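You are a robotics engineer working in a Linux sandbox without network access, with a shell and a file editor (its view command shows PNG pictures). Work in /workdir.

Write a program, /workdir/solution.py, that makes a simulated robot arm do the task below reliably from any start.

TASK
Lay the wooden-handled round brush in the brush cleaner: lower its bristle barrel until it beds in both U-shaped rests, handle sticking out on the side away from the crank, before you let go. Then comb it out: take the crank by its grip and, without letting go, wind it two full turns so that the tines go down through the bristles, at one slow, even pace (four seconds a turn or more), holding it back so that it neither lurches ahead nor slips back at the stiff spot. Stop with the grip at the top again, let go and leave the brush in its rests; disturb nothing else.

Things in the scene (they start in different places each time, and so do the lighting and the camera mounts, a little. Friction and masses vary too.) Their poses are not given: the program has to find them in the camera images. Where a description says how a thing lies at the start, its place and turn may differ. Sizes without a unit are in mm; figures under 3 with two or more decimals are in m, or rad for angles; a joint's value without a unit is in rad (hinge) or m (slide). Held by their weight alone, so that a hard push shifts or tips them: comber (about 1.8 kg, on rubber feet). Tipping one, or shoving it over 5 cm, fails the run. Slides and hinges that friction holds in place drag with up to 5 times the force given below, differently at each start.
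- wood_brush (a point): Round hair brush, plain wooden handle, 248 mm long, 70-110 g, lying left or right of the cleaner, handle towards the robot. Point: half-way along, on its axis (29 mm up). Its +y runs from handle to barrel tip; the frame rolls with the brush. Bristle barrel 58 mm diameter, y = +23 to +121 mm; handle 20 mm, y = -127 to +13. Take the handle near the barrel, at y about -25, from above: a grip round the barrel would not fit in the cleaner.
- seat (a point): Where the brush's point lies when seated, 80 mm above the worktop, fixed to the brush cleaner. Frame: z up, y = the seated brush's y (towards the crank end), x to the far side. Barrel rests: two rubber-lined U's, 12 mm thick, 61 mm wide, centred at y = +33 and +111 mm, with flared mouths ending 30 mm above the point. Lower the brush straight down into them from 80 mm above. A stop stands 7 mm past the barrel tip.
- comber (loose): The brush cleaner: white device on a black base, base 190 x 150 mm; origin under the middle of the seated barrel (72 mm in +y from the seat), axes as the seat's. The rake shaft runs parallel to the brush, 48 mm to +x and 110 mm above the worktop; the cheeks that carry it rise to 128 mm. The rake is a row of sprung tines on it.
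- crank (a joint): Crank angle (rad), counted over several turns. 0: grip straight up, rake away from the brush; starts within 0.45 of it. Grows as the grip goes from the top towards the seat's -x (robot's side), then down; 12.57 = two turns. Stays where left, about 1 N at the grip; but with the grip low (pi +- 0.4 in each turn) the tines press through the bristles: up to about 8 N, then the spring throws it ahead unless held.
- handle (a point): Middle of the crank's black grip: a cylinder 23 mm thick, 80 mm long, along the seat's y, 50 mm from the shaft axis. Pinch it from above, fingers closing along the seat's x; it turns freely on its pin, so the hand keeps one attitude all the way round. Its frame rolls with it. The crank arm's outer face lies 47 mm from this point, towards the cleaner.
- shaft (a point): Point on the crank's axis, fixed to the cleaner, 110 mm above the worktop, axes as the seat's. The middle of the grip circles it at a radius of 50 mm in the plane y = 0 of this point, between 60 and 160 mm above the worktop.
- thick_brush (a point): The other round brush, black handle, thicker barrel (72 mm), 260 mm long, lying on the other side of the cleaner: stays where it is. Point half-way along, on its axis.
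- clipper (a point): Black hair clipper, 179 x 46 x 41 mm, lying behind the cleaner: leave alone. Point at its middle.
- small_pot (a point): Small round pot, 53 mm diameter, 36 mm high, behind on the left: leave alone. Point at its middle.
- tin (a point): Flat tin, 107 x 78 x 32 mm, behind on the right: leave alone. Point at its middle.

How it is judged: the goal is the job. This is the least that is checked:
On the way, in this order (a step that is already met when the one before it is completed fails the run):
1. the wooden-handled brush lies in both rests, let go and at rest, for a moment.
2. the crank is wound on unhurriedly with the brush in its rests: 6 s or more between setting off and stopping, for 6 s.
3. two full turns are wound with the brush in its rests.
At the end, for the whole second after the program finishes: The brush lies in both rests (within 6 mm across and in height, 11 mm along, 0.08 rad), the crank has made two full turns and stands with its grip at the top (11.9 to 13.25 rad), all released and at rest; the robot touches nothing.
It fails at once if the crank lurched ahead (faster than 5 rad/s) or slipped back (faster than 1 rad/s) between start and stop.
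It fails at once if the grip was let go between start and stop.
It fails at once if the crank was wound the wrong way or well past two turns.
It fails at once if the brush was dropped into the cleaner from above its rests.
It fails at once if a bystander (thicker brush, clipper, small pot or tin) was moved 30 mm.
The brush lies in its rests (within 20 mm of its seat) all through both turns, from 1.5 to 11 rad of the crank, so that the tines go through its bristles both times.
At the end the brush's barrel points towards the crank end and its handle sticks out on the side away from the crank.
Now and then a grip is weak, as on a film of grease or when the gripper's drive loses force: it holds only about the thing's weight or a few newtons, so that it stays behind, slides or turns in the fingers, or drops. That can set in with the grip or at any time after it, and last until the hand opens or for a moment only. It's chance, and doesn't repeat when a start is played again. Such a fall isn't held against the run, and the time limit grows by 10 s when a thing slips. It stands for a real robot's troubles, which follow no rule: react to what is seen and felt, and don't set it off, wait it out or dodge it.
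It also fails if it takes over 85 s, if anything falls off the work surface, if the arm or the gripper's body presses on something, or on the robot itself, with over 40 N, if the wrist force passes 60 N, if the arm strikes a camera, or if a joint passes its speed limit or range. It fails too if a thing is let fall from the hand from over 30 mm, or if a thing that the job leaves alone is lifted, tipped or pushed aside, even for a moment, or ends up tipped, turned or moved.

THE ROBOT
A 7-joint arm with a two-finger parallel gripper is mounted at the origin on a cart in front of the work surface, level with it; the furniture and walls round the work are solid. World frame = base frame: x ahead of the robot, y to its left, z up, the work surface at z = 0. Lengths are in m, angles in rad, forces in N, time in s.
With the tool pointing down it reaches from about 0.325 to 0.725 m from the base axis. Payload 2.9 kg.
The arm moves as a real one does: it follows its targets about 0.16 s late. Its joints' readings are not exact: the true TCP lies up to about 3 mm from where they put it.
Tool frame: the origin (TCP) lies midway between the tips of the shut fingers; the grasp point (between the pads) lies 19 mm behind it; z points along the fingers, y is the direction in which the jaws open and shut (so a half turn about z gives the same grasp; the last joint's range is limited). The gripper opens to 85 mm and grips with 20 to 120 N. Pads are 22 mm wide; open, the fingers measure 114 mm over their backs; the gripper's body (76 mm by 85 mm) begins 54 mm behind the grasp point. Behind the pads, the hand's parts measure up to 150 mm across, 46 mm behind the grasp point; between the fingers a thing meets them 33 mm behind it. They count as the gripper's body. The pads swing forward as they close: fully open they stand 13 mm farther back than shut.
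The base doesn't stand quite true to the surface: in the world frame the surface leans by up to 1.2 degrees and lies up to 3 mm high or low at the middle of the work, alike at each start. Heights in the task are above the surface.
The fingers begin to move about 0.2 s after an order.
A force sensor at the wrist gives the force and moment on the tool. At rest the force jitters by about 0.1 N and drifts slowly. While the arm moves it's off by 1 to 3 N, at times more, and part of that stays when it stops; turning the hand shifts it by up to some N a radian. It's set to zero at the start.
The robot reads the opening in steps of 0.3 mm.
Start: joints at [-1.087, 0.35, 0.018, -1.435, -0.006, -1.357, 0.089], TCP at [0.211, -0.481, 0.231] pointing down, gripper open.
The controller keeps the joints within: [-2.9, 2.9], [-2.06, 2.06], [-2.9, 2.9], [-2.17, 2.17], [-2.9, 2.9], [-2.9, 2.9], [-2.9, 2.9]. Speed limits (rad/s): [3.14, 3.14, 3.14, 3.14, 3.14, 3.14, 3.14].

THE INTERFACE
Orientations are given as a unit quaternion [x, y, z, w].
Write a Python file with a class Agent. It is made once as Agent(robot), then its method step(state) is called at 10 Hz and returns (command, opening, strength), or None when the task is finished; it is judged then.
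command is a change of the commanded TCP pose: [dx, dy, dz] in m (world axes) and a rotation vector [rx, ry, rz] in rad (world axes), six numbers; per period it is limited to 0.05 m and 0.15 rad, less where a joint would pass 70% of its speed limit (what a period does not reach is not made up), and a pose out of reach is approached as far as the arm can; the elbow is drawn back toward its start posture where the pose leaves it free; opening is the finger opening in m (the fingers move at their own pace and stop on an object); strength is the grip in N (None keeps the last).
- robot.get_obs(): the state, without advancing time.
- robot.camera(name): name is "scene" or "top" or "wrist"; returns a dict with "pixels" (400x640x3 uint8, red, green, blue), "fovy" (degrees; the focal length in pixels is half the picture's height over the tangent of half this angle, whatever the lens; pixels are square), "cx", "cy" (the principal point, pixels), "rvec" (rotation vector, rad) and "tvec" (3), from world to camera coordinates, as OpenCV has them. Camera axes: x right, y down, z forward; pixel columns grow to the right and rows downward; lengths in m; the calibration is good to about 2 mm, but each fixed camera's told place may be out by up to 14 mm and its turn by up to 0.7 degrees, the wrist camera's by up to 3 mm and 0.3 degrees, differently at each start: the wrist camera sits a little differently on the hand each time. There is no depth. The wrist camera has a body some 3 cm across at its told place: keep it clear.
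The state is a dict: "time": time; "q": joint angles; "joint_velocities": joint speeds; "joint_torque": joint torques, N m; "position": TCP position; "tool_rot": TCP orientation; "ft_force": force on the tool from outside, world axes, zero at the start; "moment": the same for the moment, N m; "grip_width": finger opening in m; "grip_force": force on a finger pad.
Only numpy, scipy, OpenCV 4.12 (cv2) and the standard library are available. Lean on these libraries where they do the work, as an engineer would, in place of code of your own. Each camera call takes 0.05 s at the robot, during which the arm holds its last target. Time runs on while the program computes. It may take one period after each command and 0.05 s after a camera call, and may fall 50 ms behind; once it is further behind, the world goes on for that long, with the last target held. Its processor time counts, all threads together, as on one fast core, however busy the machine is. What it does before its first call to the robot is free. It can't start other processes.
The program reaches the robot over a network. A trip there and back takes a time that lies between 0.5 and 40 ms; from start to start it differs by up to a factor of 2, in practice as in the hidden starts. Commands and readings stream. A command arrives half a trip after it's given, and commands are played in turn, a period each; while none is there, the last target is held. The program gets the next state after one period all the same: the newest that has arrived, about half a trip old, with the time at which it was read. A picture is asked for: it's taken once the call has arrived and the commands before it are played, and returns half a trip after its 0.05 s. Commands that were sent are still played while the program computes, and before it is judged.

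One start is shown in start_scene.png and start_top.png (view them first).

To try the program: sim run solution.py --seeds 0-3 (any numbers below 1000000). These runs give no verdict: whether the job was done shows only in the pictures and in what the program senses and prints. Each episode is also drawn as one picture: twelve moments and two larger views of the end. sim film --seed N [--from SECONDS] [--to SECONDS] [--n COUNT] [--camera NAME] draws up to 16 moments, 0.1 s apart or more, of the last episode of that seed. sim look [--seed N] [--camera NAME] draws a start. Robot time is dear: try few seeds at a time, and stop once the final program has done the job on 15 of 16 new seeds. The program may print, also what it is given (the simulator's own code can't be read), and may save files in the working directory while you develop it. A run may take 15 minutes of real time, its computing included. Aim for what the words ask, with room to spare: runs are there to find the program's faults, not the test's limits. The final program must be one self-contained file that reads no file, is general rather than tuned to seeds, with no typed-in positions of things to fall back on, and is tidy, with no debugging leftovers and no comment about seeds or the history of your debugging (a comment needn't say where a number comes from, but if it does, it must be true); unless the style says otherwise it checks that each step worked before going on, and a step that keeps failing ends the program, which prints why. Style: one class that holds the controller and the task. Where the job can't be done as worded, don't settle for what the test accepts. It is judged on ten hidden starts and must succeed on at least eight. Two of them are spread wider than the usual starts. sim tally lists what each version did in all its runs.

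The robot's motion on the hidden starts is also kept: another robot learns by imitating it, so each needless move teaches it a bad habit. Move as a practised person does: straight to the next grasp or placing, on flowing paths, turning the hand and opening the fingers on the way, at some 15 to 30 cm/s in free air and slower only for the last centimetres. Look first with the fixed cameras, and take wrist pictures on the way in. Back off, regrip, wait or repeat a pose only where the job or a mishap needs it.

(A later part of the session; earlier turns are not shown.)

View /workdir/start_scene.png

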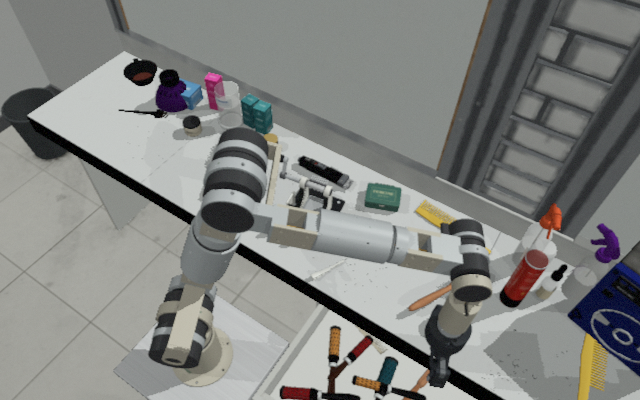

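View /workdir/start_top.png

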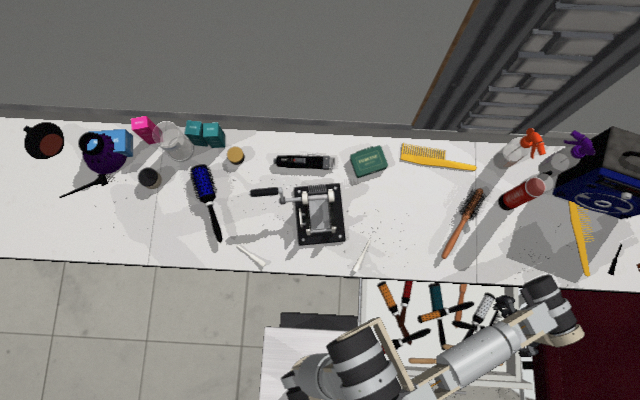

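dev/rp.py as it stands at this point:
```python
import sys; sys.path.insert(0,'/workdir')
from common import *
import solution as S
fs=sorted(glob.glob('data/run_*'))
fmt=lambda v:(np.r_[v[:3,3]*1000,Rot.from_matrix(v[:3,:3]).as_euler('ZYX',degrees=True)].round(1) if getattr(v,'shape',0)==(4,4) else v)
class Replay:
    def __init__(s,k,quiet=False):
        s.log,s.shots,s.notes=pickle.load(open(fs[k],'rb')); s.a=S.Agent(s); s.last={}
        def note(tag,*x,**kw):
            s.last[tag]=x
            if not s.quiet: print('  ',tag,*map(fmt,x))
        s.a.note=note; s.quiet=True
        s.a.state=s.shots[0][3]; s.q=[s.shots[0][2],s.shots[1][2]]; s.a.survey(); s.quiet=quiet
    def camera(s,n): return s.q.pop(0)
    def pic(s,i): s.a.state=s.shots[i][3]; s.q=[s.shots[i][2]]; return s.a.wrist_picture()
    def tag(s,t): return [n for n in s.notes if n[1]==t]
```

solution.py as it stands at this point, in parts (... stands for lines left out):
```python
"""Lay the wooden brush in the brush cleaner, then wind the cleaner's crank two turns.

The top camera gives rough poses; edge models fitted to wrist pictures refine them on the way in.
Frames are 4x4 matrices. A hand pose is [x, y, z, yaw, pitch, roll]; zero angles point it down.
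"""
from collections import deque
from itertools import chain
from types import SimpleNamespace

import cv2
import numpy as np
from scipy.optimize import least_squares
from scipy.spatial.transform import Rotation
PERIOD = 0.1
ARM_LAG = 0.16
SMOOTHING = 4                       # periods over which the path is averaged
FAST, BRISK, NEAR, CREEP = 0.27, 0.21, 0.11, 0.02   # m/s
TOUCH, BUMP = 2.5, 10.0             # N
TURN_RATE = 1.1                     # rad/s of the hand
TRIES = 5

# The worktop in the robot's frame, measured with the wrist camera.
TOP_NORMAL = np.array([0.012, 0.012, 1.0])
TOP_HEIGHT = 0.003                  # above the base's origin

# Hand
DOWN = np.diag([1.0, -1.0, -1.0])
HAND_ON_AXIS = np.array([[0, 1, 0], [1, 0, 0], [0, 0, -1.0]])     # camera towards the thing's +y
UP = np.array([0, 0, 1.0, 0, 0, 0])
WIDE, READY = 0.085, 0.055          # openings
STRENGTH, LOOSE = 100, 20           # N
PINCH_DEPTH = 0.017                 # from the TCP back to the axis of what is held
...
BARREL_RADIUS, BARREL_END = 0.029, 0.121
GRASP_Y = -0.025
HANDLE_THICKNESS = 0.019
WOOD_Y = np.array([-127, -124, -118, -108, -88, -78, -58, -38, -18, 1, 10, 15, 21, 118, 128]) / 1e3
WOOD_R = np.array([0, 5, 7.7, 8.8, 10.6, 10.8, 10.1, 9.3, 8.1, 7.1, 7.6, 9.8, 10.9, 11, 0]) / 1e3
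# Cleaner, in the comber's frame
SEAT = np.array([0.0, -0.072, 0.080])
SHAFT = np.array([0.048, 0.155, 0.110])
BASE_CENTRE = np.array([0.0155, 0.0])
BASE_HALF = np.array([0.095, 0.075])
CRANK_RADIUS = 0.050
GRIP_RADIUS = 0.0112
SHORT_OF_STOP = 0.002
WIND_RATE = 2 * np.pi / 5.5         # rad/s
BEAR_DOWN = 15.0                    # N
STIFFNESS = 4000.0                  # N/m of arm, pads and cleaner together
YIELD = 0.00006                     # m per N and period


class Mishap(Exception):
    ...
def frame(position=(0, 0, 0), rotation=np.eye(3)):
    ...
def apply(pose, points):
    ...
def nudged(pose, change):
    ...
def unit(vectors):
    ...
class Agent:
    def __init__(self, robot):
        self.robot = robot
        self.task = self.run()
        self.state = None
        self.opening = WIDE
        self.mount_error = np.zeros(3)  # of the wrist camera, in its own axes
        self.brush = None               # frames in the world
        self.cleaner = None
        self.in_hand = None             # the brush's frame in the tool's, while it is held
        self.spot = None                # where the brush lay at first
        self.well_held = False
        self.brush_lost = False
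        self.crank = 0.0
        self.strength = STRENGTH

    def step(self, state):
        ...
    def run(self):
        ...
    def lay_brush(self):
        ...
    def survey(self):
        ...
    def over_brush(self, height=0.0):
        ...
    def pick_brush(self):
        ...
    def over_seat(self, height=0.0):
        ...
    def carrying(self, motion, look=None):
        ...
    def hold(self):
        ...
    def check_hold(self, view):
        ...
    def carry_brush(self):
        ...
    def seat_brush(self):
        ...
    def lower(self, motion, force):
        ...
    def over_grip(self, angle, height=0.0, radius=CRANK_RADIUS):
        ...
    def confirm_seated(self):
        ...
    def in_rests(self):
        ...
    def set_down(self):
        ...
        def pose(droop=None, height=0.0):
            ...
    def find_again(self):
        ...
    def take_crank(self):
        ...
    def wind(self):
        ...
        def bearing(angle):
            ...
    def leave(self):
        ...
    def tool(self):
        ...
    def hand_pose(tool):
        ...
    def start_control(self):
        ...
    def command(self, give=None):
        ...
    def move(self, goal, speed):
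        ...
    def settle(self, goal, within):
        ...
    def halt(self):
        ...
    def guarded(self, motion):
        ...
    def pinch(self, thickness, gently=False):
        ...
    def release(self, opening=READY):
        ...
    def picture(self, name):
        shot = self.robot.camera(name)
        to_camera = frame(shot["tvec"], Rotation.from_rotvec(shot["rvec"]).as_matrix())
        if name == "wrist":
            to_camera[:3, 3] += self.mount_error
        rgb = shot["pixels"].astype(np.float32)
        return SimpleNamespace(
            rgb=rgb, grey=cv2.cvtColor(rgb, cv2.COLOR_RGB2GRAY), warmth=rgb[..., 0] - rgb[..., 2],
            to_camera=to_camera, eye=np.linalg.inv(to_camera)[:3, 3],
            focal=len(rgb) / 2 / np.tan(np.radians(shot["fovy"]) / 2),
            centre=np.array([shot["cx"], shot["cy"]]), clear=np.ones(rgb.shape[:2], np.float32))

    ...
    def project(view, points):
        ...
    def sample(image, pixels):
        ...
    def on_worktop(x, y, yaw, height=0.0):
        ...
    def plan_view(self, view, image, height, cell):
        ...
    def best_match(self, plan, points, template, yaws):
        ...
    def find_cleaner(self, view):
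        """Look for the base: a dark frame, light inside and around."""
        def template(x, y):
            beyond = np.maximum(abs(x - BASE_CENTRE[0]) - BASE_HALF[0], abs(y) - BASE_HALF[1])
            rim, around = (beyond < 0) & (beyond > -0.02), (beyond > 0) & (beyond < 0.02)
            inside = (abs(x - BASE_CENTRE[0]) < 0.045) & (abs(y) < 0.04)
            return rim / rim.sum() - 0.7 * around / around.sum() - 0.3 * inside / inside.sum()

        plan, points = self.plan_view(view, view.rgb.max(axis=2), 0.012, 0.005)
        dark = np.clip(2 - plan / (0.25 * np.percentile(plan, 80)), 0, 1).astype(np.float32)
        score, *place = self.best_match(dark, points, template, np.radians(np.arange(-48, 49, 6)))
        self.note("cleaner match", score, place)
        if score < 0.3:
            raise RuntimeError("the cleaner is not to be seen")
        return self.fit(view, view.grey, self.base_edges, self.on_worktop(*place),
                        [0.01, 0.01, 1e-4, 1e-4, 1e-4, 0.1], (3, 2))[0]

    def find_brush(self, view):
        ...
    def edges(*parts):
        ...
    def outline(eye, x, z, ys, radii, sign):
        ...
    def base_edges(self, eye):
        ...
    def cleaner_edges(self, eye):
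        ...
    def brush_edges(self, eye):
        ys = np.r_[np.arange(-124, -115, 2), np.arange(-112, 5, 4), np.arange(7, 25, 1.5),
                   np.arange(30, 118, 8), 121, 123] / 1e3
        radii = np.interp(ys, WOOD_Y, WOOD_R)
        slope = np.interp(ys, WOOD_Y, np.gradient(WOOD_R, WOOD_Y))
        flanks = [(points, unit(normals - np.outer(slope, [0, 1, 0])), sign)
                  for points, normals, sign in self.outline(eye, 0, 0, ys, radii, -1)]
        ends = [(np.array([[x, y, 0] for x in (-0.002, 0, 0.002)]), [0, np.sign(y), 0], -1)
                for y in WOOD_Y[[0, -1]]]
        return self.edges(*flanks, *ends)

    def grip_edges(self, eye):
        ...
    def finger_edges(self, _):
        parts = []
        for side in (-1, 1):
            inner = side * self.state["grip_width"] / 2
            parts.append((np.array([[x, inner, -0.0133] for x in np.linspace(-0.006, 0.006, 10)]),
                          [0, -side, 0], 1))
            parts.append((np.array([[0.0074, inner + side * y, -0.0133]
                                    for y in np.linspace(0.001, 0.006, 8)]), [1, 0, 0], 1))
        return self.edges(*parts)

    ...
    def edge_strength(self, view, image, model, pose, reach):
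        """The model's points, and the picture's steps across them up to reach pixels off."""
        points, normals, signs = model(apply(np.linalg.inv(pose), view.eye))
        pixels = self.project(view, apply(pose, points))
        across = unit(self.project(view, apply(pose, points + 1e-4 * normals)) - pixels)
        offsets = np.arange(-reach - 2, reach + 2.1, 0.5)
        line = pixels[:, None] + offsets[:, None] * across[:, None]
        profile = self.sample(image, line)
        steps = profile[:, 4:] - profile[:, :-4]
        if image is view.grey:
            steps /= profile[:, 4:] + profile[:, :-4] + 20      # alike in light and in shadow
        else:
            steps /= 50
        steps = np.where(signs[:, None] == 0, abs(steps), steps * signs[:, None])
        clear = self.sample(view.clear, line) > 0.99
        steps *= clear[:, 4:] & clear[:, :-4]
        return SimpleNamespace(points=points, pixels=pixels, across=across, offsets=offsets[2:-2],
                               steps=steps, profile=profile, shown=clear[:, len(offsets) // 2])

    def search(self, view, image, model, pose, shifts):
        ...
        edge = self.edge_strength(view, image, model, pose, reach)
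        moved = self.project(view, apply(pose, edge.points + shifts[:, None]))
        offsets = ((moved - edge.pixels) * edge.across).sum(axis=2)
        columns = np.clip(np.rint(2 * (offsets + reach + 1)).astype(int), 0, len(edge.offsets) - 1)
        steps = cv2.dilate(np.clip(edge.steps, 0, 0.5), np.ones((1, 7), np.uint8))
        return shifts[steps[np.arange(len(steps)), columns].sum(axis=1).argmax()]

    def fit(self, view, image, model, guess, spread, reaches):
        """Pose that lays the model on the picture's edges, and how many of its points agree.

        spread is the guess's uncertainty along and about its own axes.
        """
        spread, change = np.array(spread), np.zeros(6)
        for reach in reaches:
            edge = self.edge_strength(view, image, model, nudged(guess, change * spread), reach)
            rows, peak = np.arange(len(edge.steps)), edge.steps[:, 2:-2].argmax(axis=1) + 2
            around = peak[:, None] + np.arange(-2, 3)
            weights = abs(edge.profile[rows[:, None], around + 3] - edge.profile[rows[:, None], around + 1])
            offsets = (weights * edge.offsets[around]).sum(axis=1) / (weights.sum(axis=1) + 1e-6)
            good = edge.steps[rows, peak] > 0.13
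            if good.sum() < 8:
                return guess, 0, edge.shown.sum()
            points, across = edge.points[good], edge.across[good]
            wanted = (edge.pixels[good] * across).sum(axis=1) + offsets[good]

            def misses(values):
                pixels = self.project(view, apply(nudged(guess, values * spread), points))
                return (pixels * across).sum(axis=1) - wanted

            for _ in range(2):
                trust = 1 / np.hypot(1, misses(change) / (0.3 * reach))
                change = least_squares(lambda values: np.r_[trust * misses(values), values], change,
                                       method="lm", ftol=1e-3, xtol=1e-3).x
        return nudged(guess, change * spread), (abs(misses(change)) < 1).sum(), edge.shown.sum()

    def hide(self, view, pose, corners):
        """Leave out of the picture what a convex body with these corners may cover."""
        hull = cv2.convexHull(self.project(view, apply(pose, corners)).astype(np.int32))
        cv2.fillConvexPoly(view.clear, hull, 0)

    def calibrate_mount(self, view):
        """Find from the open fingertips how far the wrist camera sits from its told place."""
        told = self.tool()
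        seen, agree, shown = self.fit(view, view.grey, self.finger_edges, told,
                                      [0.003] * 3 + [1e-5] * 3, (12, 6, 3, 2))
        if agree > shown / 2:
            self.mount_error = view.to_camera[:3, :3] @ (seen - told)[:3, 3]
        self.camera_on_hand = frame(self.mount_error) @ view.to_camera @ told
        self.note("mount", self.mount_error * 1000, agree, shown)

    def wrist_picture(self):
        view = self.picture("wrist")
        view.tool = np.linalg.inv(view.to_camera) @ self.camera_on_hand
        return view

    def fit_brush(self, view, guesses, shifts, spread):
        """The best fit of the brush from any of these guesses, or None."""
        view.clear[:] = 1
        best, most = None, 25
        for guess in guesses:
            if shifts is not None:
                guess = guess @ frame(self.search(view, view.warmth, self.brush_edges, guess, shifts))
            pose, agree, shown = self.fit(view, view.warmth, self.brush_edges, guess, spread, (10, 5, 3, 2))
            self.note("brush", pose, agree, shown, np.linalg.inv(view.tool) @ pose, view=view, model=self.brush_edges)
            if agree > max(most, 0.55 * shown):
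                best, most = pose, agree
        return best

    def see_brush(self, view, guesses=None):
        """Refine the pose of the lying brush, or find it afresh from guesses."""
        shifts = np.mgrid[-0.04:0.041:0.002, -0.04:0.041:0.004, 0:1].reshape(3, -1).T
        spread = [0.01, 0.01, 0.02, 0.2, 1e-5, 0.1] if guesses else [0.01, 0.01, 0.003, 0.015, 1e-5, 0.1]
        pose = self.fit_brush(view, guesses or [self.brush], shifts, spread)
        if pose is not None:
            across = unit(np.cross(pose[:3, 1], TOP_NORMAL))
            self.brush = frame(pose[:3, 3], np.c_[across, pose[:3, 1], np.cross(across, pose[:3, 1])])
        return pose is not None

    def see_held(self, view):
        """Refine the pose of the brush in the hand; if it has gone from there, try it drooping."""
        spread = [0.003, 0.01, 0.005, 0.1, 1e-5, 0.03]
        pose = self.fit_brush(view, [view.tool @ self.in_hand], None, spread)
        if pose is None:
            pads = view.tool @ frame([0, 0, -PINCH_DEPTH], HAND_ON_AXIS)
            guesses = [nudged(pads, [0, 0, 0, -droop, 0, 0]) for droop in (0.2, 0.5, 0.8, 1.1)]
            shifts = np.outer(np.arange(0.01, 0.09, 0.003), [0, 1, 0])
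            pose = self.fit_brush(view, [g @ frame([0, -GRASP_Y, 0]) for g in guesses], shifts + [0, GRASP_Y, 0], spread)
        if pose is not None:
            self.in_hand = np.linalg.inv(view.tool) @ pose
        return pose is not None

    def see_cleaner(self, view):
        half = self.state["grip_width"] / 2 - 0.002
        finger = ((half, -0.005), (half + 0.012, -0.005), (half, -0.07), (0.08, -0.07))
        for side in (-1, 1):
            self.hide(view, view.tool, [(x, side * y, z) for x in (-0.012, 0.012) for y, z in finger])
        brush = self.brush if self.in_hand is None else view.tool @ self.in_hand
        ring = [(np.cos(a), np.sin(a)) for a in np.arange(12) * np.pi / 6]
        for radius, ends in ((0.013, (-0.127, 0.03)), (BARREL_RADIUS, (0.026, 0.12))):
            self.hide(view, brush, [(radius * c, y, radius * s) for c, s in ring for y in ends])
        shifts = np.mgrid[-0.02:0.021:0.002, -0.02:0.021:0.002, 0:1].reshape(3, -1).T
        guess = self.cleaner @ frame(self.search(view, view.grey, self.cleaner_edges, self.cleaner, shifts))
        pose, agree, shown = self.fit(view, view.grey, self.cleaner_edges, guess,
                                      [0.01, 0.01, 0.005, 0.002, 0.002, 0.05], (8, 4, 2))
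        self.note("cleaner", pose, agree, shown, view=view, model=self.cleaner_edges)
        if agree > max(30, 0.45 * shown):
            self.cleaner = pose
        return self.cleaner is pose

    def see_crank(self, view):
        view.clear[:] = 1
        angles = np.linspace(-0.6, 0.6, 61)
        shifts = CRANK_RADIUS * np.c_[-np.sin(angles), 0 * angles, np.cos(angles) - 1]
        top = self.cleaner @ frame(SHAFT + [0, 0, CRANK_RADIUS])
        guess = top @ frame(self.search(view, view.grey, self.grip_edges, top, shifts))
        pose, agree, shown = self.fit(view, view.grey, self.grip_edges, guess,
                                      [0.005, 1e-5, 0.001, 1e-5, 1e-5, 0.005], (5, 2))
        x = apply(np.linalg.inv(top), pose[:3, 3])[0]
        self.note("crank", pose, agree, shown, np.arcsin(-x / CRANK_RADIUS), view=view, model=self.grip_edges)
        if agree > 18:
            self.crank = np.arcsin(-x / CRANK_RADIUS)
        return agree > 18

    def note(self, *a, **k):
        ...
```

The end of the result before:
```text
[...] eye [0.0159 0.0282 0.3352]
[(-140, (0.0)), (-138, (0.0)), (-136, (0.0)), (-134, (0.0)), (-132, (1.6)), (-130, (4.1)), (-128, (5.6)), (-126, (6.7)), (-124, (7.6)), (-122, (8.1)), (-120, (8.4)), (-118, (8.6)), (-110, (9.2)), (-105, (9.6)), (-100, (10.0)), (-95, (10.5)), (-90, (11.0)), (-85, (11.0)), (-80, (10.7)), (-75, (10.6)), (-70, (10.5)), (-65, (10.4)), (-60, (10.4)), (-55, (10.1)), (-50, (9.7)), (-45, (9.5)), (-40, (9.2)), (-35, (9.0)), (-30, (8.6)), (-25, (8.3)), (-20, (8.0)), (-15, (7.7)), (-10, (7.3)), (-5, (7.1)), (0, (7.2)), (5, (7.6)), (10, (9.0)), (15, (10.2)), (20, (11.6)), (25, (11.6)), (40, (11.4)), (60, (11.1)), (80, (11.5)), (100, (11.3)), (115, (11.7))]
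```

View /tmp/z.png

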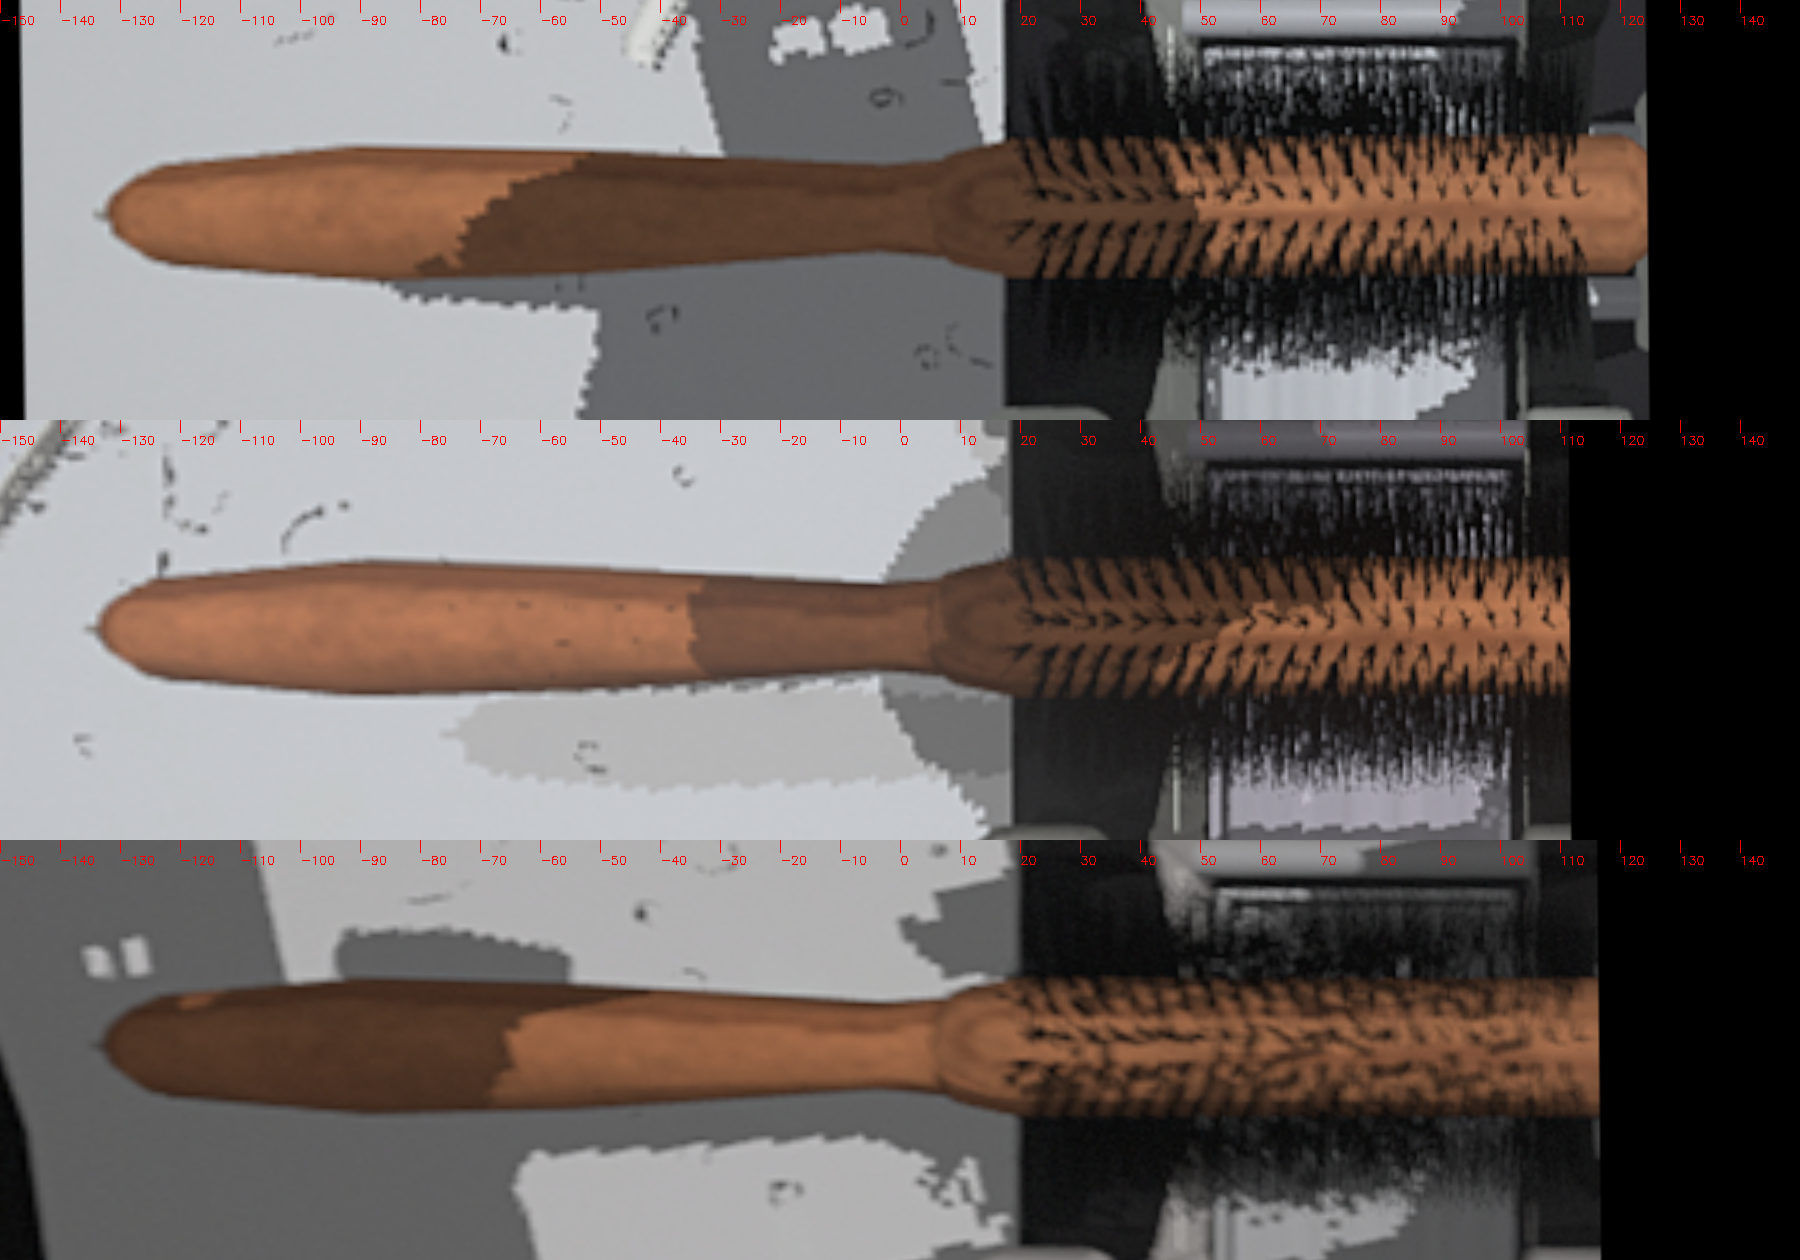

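```bash
cd /workdir; cat > dev/ed.py <<'E'
s=open('/workdir/solution.py').read()
def rep(a,b):
    global s
    assert s.count(a)>=1,a
    s=s.replace(a,b)
def between(a,b,new):
    global s
    i=s.index(a); j=s.index(b,i); s=s[:i]+new+s[j:]
def save(): open('/workdir/solution.py','w').write(s)
E
cd dev; python3 - <<'E'
from ed import *
between("WOOD_Y =","\n# Cleaner",'''WOOD_Y, WOOD_R = np.transpose([
    (-127.5, 0), (-126, 3.5), (-124, 5.3), (-120, 7.4), (-116, 8.2), (-96, 10.0), (-84, 10.9),
    (-51, 10.0), (-21, 8.2), (-6, 7.3), (3, 7.1), (9, 7.6), (14, 9.3), (19, 10.5), (24, 11.3),
    (124, 11.3), (131, 0)]) / 1000
''')
rep("TOP_NORMAL = np.array([0.012, 0.012, 1.0])\nTOP_HEIGHT = 0.003 ","TOP_NORMAL = np.array([0.013, 0.013, 1.0])\nTOP_HEIGHT = 0.005 ")
rep('''rgb=rgb, grey=cv2.cvtColor(rgb, cv2.COLOR_RGB2GRAY), warmth=rgb[..., 0] - rgb[..., 2],
''','''rgb=rgb, grey=grey, warmth=(rgb[..., 0] - rgb[..., 2]) / (grey + 8),
''')
rep('''        return SimpleNamespace(
            rgb=rgb''','''        grey = cv2.cvtColor(rgb, cv2.COLOR_RGB2GRAY)
        return SimpleNamespace(
            rgb=rgb''')
rep('''        else:
            steps /= 50
''','')
rep('''        ys = np.r_[np.arange(-124, -115, 2), np.arange(-112, 5, 4), np.arange(7, 25, 1.5),
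                   np.arange(30, 118, 8), 121, 123] / 1e3
''','''        ys = np.r_[-124:-115:2, -112:5:4, 7:25:1.5, 28:123:3] / 1000
''')
between("    def fit(self","    def hide",'''    def fit(self, view, image, model, guess, spread, reaches):
        """Lay the model on the picture's edges, from a guess that is uncertain by spread.

        Gives the pose, its new spread, and how many of the points shown agree with it.
        """
        spread, change = np.array(spread), np.zeros(6)
        for reach in reaches:
            edge = self.edge_strength(view, image, model, nudged(guess, change * spread), reach)
            rows, peak = np.arange(len(edge.steps)), edge.steps[:, 2:-2].argmax(axis=1) + 2
            around = peak[:, None] + np.arange(-2, 3)
            weights = abs(edge.profile[rows[:, None], around + 3] - edge.profile[rows[:, None], around + 1])
            offsets = (weights * edge.offsets[around]).sum(axis=1) / (weights.sum(axis=1) + 1e-6)
            good = edge.steps[rows, peak] > 0.13
            if good.sum() < 8:
                return SimpleNamespace(pose=guess, spread=spread, agree=0, shown=edge.shown.sum())
            points, across = edge.points[good], edge.across[good]
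            wanted = (edge.pixels[good] * across).sum(axis=1) + offsets[good]

            def misses(values):
                pixels = self.project(view, apply(nudged(guess, values * spread), points))
                return (pixels * across).sum(axis=1) - wanted

            for _ in range(2):
                trust = 1 / np.hypot(1, misses(change) / (0.3 * reach))
                solution = least_squares(lambda values: np.r_[trust * misses(values), values], change,
                                         method="lm", ftol=1e-3, xtol=1e-3)
                change = solution.x
        return SimpleNamespace(
            pose=nudged(guess, change * spread), agree=(abs(misses(change)) < 1).sum(), shown=edge.shown.sum(),
            spread=spread * np.sqrt(np.diag(np.linalg.inv(solution.jac.T @ solution.jac))))

''')
rep("[0.01, 0.01, 1e-4, 1e-4, 1e-4, 0.1], (3, 2))[0]","[0.01, 0.01, 1e-4, 1e-4, 1e-4, 0.1], (3, 2)).pose")
between("        seen, agree, shown = self.fit(view, view.grey, self.finger_edges","    def wrist_picture",'''        guess = told @ frame(self.search(view, view.grey, self.finger_edges, told, grid(0.005, 0.005, 0.0005)))
        fit = self.fit(view, view.grey, self.finger_edges, guess, [0.002] * 3 + [1e-5] * 3, (4, 2, 2))
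        if fit.agree > fit.shown / 2:
            self.mount_error = view.to_camera[:3, :3] @ (fit.pose - told)[:3, 3]
        self.camera_on_hand = frame(self.mount_error) @ view.to_camera @ told
        self.note("mount", self.mount_error * 1000, fit.agree, fit.shown)

''')
rep("np.linspace(-0.006, 0.006, 10)","np.linspace(-0.007, 0.006, 12)")
rep("def unit(",'''def grid(x, y, step):
    """Shifts in the x-y plane, up to x and y either way."""
    return np.mgrid[-x:x + step / 2:step, -y:y + step / 2:step, 0:1].reshape(3, -1).T


def unit(''')
between("    def fit_brush","    def see_brush",'''    def fit_brush(self, view, guesses, shifts, spread):
        """The best fit of the brush from any of these guesses, or None."""
        best, most = None, 25
        for guess in guesses:
            if shifts is not None:
                guess = guess @ frame(self.search(view, view.warmth, self.brush_edges, guess, shifts))
            fit = self.fit(view, view.warmth, self.brush_edges, guess, spread, (10, 4, 2))
            self.note("brush", fit.pose, fit.agree, fit.shown, np.linalg.inv(view.tool) @ fit.pose, view=view, model=self.brush_edges)
            if fit.agree > max(most, 0.5 * fit.shown):
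                best, most = fit.pose, fit.agree
        return best

''')
rep('''        shifts = np.mgrid[-0.04:0.041:0.002, -0.04:0.041:0.004, 0:1].reshape(3, -1).T
        spread = [0.01, 0.01, 0.02''','''        view.clear[:] = 1
        spread = [0.01, 0.01, 0.02''')
rep("guesses or [self.brush], shifts, spread)","guesses or [self.brush], grid(0.04, 0.04, 0.0025), spread)")
rep('''        spread = [0.003, 0.01, 0.005, 0.1, 1e-5, 0.03]
''','''        self.hide(view, view.tool, list(product((-0.011, 0.011), (-0.015, 0.015), (-0.017,))))
        spread = [0.003, 0.01, 0.005, 0.1, 1e-5, 0.03]
''')
rep("import chain","import chain, product")
between("        ring = [(np.cos(a)","    def see_crank",'''        for radius, ends in ((0.012, (-0.127, 0.03)), (0.026, (0.027, 0.12))):
            self.hide(view, brush, list(product((-radius, radius), ends, (-0.008, 0.008))))
        span = np.clip(2.5 * self.cleaner_spread[:2], 0.004, 0.016)
        guess = self.cleaner @ frame(self.search(view, view.grey, self.cleaner_edges, self.cleaner, grid(*span, 0.001)))
        fit = self.fit(view, view.grey, self.cleaner_edges, guess, self.cleaner_spread, (5, 3, 2))
        self.note("cleaner", fit.pose, fit.agree, fit.shown, fit.spread * 1000, view=view, model=self.cleaner_edges)
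        if fit.agree <= max(25, 0.55 * fit.shown):
            return False
        self.cleaner, self.cleaner_spread = fit.pose, np.hypot(fit.spread, DRIFT)
        return True

''')
rep('''        pose, agree, shown = self.fit(view, view.grey, self.grip_edges, guess,
                                      [0.005, 1e-5, 0.001, 1e-5, 1e-5, 0.005], (5, 2))
''','''        fit = self.fit(view, view.grey, self.grip_edges, guess, [0.005, 1e-5, 0.001, 1e-5, 1e-5, 0.005], (5, 2))
        pose, agree, shown = fit.pose, fit.agree, fit.shown
''')
rep("        self.in_hand = None             #","        self.cleaner_spread = np.array([0.006, 0.006, 0.003, 0.003, 0.003, 0.03])\n        self.in_hand = None             #")
rep("SHORT_OF_STOP =","DRIFT = np.array([0.0015, 0.0015, 0.0015, 0.001, 0.001, 0.005])  # of the arm's readings between pictures\nSHORT_OF_STOP =")
save()
E
cat > off5.py <<'E'
from rp import *
import time
for k in map(int,sys.argv[1:]):
    r=Replay(k,True); a=r.a; print('=== run',k,r.last['mount']); rough=a.brush.copy()
    for i in (2,3,4): a.see_brush(r.pic(i)); print('  lying',fmt(r.last['brush'][0]),r.last['brush'][1:3])
    a.cleaner[:2,3]+=(a.brush-rough)[:2,3]; print('  prior',fmt(a.cleaner))
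    a.in_hand=S.frame([0,0,-.017],S.HAND_ON_AXIS)@S.frame([0,.025,0]); n=0
    for i in range(5,len(r.shots)):
        st=r.shots[i][3]; v=r.pic(i); t=time.process_time()
        if st['grip_width']<.02 and a.in_hand is not None:
            ok=a.see_held(v); h='held %s %s %s'%(ok,fmt(r.last['brush'][3]),tuple(map(int,r.last['brush'][1:3])))
        else:
            a.in_hand=None; a.brush=a.cleaner@S.frame(S.SEAT); h=''
            if k==5: break
        ok=a.see_cleaner(v); c=r.last['cleaner']; print('  %.1f'%st['time'],h,'| cl',ok,fmt(c[0]),int(c[1]),int(c[2]),c[3].round(1),'%.0fms'%((time.process_time()-t)*1e3))
E
python3 off5.py 1 2 3 4 5
```

```text
=== run 1 (array([1.5052, 1.1375, 0.6152]), np.int64(36), np.int64(40))
  lying [ 529.6 -443.1   32.8  -85.2   -0.7   -0.7] (np.int64(89), np.int64(90))
  lying [ 528.6 -443.    32.2  -85.3   -0.7   -0.5] (np.int64(129), np.int64(137))
  lying [ 528.  -444.    32.5  -85.4   -0.7   -0.3] (np.int64(120), np.int64(127))
  prior [528.9 -80.7  -0.9 -16.    0.5  -0.9]
  3.9 held True [ 23.    0.5 -14.7  91.4   0.  179.4] (58, 74) | cl False [510.4 -91.   -0.5 -16.    0.5  -0.9] 0 0 [ 6.  6.  3.  3.  3. 30.] 29ms
  4.5 held True [ 22.7   0.5 -14.1  91.5   0.  179.5] (57, 75) | cl False [510.4 -91.   -0.5 -16.    0.5  -0.9] 0 0 [ 6.  6.  3.  3.  3. 30.] 27ms
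  5.0 held True [ 22.6   0.5 -14.1  91.4   0.  179.2] (59, 74) | cl True [529.6 -80.3  -1.4 -15.9   0.5  -0.9] 28 28 [1.2 0.6 2.4 3.  3.  6.4] 38ms
  5.5 held True [ 22.7   0.5 -14.2  91.5   0.  179.3] (59, 74) | cl True [529.  -81.2  -2.6 -16.    0.6  -0.7] 50 55 [0.2 0.3 0.4 2.1 1.9 2.9] 24ms
  5.9 held True [ 22.7   0.5 -14.1  91.5   0.  179.5] (56, 74) | cl True [529.1 -81.7  -2.4 -16.1   0.7  -0.6] 48 62 [0.2 0.3 0.3 1.8 1.4 3. ] 24ms
  6.2 held True [ 22.6   0.5 -14.1  91.5   0.  179.5] (57, 74) | cl True [529.3 -81.8  -2.3 -16.1   0.8  -0.5] 49 64 [0.1 0.2 0.3 1.5 1.2 2.2] 24ms
  8.5  | cl True [528.6 -80.7  -2.7 -16.    0.8  -0.6] 101 123 [0.1 0.2 0.3 1.4 1.1 1.6] 15ms
  9.2  | cl True [525.9 -80.5  -3.4 -16.    0.7  -0.6] 69 107 [0.2 0.3 0.6 1.6 1.3 2.1] 14ms
  9.6  | cl True [525.7 -81.2  -4.3 -16.    0.8  -0.6] 60 86 [0.2 0.4 0.7 1.6 1.5 2.1] 14ms
  23.3  | cl True [525.7 -81.7  -4.8 -16.    0.8  -0.6] 44 66 [0.2 0.5 0.9 1.8 1.6 2.6] 14ms
=== run 2 (array([ 0.6874, -0.5303, -0.1075]), np.int64(31), np.int64(40))
  lying [ 468.3 -410.    32.8  -82.1   -0.6   -0.5] (np.int64(105), np.int64(107))
  lying [ 467.7 -410.1   33.1  -82.1   -0.6   -0.3] (np.int64(129), np.int64(135))
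  lying [ 466.9 -410.9   33.2  -82.2   -0.6   -0.4] (np.int64(120), np.int64(129))
  prior [585.7 -39.2  -2.   -4.    0.7  -0.8]
  4.0 held True [ 24.1   0.3 -12.8  91.1   0.  180. ] (55, 74) | cl False [569.7 -53.1  -1.6  -4.    0.7  -0.8] 0 0 [ 6.  6.  3.  3.  3. 30.] 29ms
  4.6 held True [ 24.1   0.2 -12.8  91.2   0.  179.9] (57, 74) | cl False [569.7 -53.1  -1.6  -4.    0.7  -0.8] 0 0 [ 6.  6.  3.  3.  3. 30.] 32ms
  5.2 held True [  24.2    0.3  -12.6   91.1    0.  -179.6] (58, 74) | cl False [569.7 -53.1  -1.6  -4.    0.7  -0.8] 0 6 [ 6.  6.  3.  3.  3. 30.] 30ms
  5.8 held True [  24.2    0.3  -13.    91.1    0.  -179.7] (55, 74) | cl True [591.  -42.1  -5.3  -4.3   0.8  -0.6] 36 44 [0.7 0.6 2.1 2.3 2.3 5.8] 42ms
  6.2 held True [  24.1    0.3  -12.9   91.1    0.  -179.8] (54, 74) | cl True [590.7 -41.7  -3.7  -4.5   0.9  -0.4] 47 56 [0.2 0.3 0.3 1.9 1.5 4. ] 25ms
  6.5 held True [  24.2    0.3  -12.6   91.2    0.  -179.7] (52, 74) | cl True [590.8 -41.7  -3.7  -4.6   0.9  -0.4] 45 59 [0.1 0.2 0.3 1.4 1.2 2.2] 24ms
  8.0 held True [  24.2    0.4  -13.    91.3   -0.  -179.8] (53, 74) | cl True [590.9 -41.6  -3.7  -4.6   0.9  -0.3] 44 59 [0.2 0.3 0.3 1.4 1.3 3.3] 23ms
  8.3 held True [  24.2    0.4  -13.    91.2   -0.  -179.9] (54, 74) | cl True [590.9 -41.5  -3.7  -4.6   0.9  -0.3] 46 61 [0.1 0.2 0.3 1.4 1.3 2.7] 23ms
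  9.1 held True [  24.2    0.4  -13.1   91.3   -0.  -179.9] (52, 74) | cl True [590.9 -41.3  -3.7  -4.6   0.9  -0.3] 49 60 [0.2 0.3 0.4 1.5 1.3 3.4] 25ms
  9.4 held True [  24.2    0.4  -13.    91.2   -0.  -180. ] (54, 74) | cl True [591.  -41.5  -3.6  -4.6   0.9  -0.3] 45 59 [0.2 0.2 0.3 1.4 1.3 2.8] 24ms
  9.8 held True [  24.3    0.4  -12.8   91.3   -0.  -179.7] (54, 74) | cl True [591.1 -41.7  -3.6  -4.6   0.9  -0.3] 42 58 [0.1 0.2 0.3 1.3 1.2 2. ] 23ms
  11.2 held True [  24.2    0.4  -13.    91.3   -0.  -179.8] (53, 74) | cl True [591.1 -41.6  -3.6  -4.6   0.9  -0.3] 43 56 [0.2 0.3 0.3 1.4 1.3 3.4] 23ms
  11.6 held True [  24.2    0.4  -12.8   91.3   -0.  -179.7] (53, 74) | cl True [591.1 -41.5  -3.7  -4.6   0.8  -0.3] 47 61 [0.1 0.2 0.3 1.4 1.3 2.6] 23ms
  12.3 held True [  24.2    0.4  -13.2   91.2   -0.  -179.9] (56, 74) | cl True [591.1 -41.3  -3.7  -4.6   0.8  -0.3] 45 58 [0.2 0.3 0.4 1.5 1.4 3.6] 23ms
  12.7 held True [ 24.2   0.4 -13.   91.2  -0.  179.9] (53, 74) | cl True [591.1 -41.5  -3.6  -4.6   0.8  -0.3] 47 60 [0.1 0.2 0.3 1.4 1.3 2.6] 23ms
  13.0 held True [  24.2    0.4  -12.8   91.3   -0.  -179.7] (53, 74) | cl True [591.1 -41.7  -3.6  -4.6   0.8  -0.3] 45 60 [0.1 0.2 0.3 1.3 1.2 2. ] 25ms
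=== run 3 (array([0., 0., 0.]), np.int64(17), np.int64(40))
  lying [ 455.5 -350.5   30.   -92.    -0.8   -0.4] (np.int64(101), np.int64(103))
  lying [ 453.9 -349.8   26.9  -92.    -0.8   -0.5] (np.int64(116), np.int64(129))
  lying [ 453.1 -350.4   26.7  -92.    -0.8   -0.9] (np.int64(119), np.int64(129))
  prior [541.3  86.9  -3.1 -14.1   0.5  -0.9]
  3.8 held True [  25.5    0.4  -12.5   90.9   -0.  -178.2] (49, 74) | cl False [523.1  76.   -2.7 -14.1   0.5  -0.9] 0 0 [ 6.  6.  3.  3.  3. 30.] 31ms
  4.3 held True [  26.     0.4  -13.3   90.8   -0.  -178.9] (49, 75) | cl False [523.1  76.   -2.7 -14.1   0.5  -0.9] 0 0 [ 6.  6.  3.  3.  3. 30.] 29ms
  4.9 held True [  25.6    0.4  -12.5   90.8   -0.  -178.1] (49, 76) | cl False [532.6  80.8  -2.9 -14.1   0.5  -0.9] 0 5 [ 6.  6.  3.  3.  3. 30.] 27ms
  5.5 held True [  26.     0.3  -12.3   90.9   -0.  -176.5] (52, 76) | cl False [537.9  79.5  -7.9 -14.    0.6  -0.9] 28 51 [0.4 0.6 0.5 3.  2.3 8.3] 41ms
  5.9 held True [  26.     0.4  -12.5   90.9   -0.  -176.4] (54, 76) | cl False [543.1  92.4  -1.1 -13.1   0.6  -0.7] 25 49 [0.4 0.6 0.6 2.4 2.8 7.8] 37ms
  6.2 held True [  25.8    0.3  -12.2   91.    -0.  -176.2] (53, 76) | cl False [544.   93.1  -0.9 -13.6   0.5  -0.8] 19 51 [0.6 0.4 1.5 2.1 3.  4.5] 37ms
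  8.2  | cl False [536.3  75.   -8.  -13.7   0.7  -1. ] 56 116 [0.1 0.4 0.5 2.7 1.6 3.1] 31ms
  8.9  | cl True [538.7  92.8  -8.9 -13.7   0.6  -0.9] 86 108 [0.2 0.3 0.6 2.3 1.8 2.3] 31ms
  9.2  | cl True [538.4  92.3  -9.5 -13.7   0.7  -0.9] 56 78 [0.2 0.4 0.8 2.  1.8 2.3] 15ms
  23.0  | cl True [537.2  92.   -9.7 -13.3   0.7  -0.9] 78 101 [0.1 0.4 0.6 1.9 1.6 2. ] 14ms
=== run 4 (array([1.1408, 1.1775, 1.8679]), np.int64(35), np.int64(40))
  lying [ 543.8  420.5   24.8 -106.3   -0.9   -0.5] (np.int64(74), np.int64(149))
  lying [ 544.1  419.7   28.5 -106.3   -0.9   -1.1] (np.int64(111), np.int64(137))
  lying [ 539.   420.7   24.2 -106.4   -0.9   -0.1] (np.int64(127), np.int64(131))
  prior [ 502.2 -104.9   -0.5  -13.3    0.6   -0.9]
  6.4 held True [  25.6   -0.2  -14.6   90.6   -0.  -178.9] (50, 74) | cl False [ 484.1 -116.    -0.1  -13.3    0.6   -0.9] 0 0 [ 6.  6.  3.  3.  3. 30.] 26ms
  7.2 held True [  25.8   -0.3  -14.7   90.6   -0.  -178.5] (46, 74) | cl False [ 484.1 -116.    -0.1  -13.3    0.6   -0.9] 0 0 [ 6.  6.  3.  3.  3. 30.] 26ms
  7.7 held True [  25.5   -0.3  -14.5   90.6   -0.  -178.4] (47, 75) | cl True [505.6 -99.5  -0.3 -13.    0.6  -0.9] 32 35 [0.6 2.2 2.6 3.  3.  6.8] 39ms
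  8.3 held True [  26.    -0.3  -15.2   90.5   -0.  -178.8] (46, 74) | cl False [ 505.  -102.7   -2.9  -13.5    0.5   -0.9] 54 105 [0.3 0.5 1.  3.  2.  3.1] 28ms
  8.8 held True [  25.5   -0.4  -14.8   90.6   -0.  -178.6] (49, 74) | cl True [ 508.1 -102.9   -3.3  -13.7    0.5   -0.8] 71 111 [0.3 0.4 0.9 2.5 1.7 2.3] 28ms
  9.8 held True [  25.9   -0.3  -14.8   90.5   -0.  -178.1] (44, 74) | cl True [ 511.6 -102.6   -3.9  -13.5    0.5   -0.6] 37 43 [0.5 0.4 1.4 2.1 1.6 4. ] 26ms
  10.1 held True [  25.8   -0.3  -15.    90.5   -0.  -178.5] (47, 74) | cl True [ 511.2 -102.6   -2.3  -13.6    0.5   -0.5] 44 54 [0.2 0.3 0.4 1.7 1.3 3.9] 27ms
  10.5 held True [  26.1   -0.3  -15.1   90.6   -0.  -178. ] (41, 74) | cl True [ 511.2 -102.4   -2.3  -13.8    0.4   -0.5] 45 59 [0.1 0.2 0.3 1.4 1.2 2.4] 25ms
  12.6  | cl True [ 511.1 -101.1   -2.2  -13.7    0.4   -0.4] 69 82 [0.1 0.3 0.3 1.6 1.1 2.4] 15ms
  13.3  | cl True [ 508.3 -100.5   -3.6  -13.6    0.4   -0.4] 67 110 [0.2 0.3 0.6 1.8 1.3 2.2] 16ms
  13.7  | cl True [ 507.5 -100.8   -4.   -13.7    0.4   -0.5] 57 86 [0.2 0.4 0.7 1.9 1.5 2.1] 15ms
  27.5  | cl True [ 507.2 -102.1   -4.2  -13.7    0.5   -0.5] 67 97 [0.2 0.5 0.9 2.  1.6 2.2] 15ms
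=== run 5 (array([-1.5348,  0.529 ,  0.7752]), np.int64(32), np.int64(40))
  lying [ 415.   417.4   16.5 -102.4   -0.9   -0.7] (np.int64(118), np.int64(145))
  lying [ 413.7  415.3   14.6 -102.2   -0.9   -1.1] (np.int64(105), np.int64(135))
  lying [ 414.4  414.8   15.4 -102.2   -0.9   -2. ] (np.int64(82), np.int64(133))
  prior [559.6 117.3  -4.   14.3   0.9  -0.5]
  6.4 held True [  24.8   -0.5  -11.9   91.1   -0.1 -174.4] (43, 75) | cl False [548.7  99.   -3.6  14.3   0.9  -0.5] 0 0 [ 6.  6.  3.  3.  3. 30.] 27ms
  7.2 held True [  24.7   -0.8  -10.5   91.3   -0.1 -172.2] (42, 79) | cl False [565.5 116.6  -3.9  14.1   0.9  -0.5] 21 21 [ 0.8  1.6  2.6  3.   3.  11.1] 38ms
  7.7 held True [  24.1   -0.8  -10.2   91.2   -0.1 -172.9] (49, 81) | cl True [566.5 113.9  -6.8  14.    0.9  -0.5] 62 88 [0.2 0.3 0.6 2.4 2.3 2.3] 39ms
  8.3 held True [  24.1   -0.8  -10.4   91.1   -0.1 -172.4] (47, 80) | cl True [568.3 113.8  -6.5  13.9   0.9  -0.4] 82 121 [0.1 0.2 0.4 2.  1.5 1.6] 26ms
  8.9 held True [  24.1   -0.8  -10.5   91.2   -0.1 -172.7] (43, 81) | cl True [568.2 113.9  -6.4  13.9   1.   -0.4] 82 121 [0.1 0.2 0.4 1.8 1.3 1.6] 25ms
  9.5 held True [  24.1   -0.7  -10.7   91.1   -0.1 -174.4] (48, 80) | cl True [566.4 113.8  -7.1  14.    0.9  -0.4] 60 79 [0.2 0.3 0.6 1.9 1.5 2. ] 25ms
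  10.3 held True [  24.2   -0.7  -10.1   91.3   -0.1 -173.1] (42, 80) | cl False [563.5 109.   -7.   14.    0.9  -0.4] 0 0 [1.5 1.5 1.6 2.1 1.8 5.4] 15ms
  10.7 held True [  24.1   -0.7   -9.7   91.4   -0.1 -172.2] (45, 80) | cl False [563.5 109.   -7.   14.    0.9  -0.4] 0 0 [1.5 1.5 1.6 2.1 1.8 5.4] 14ms
```

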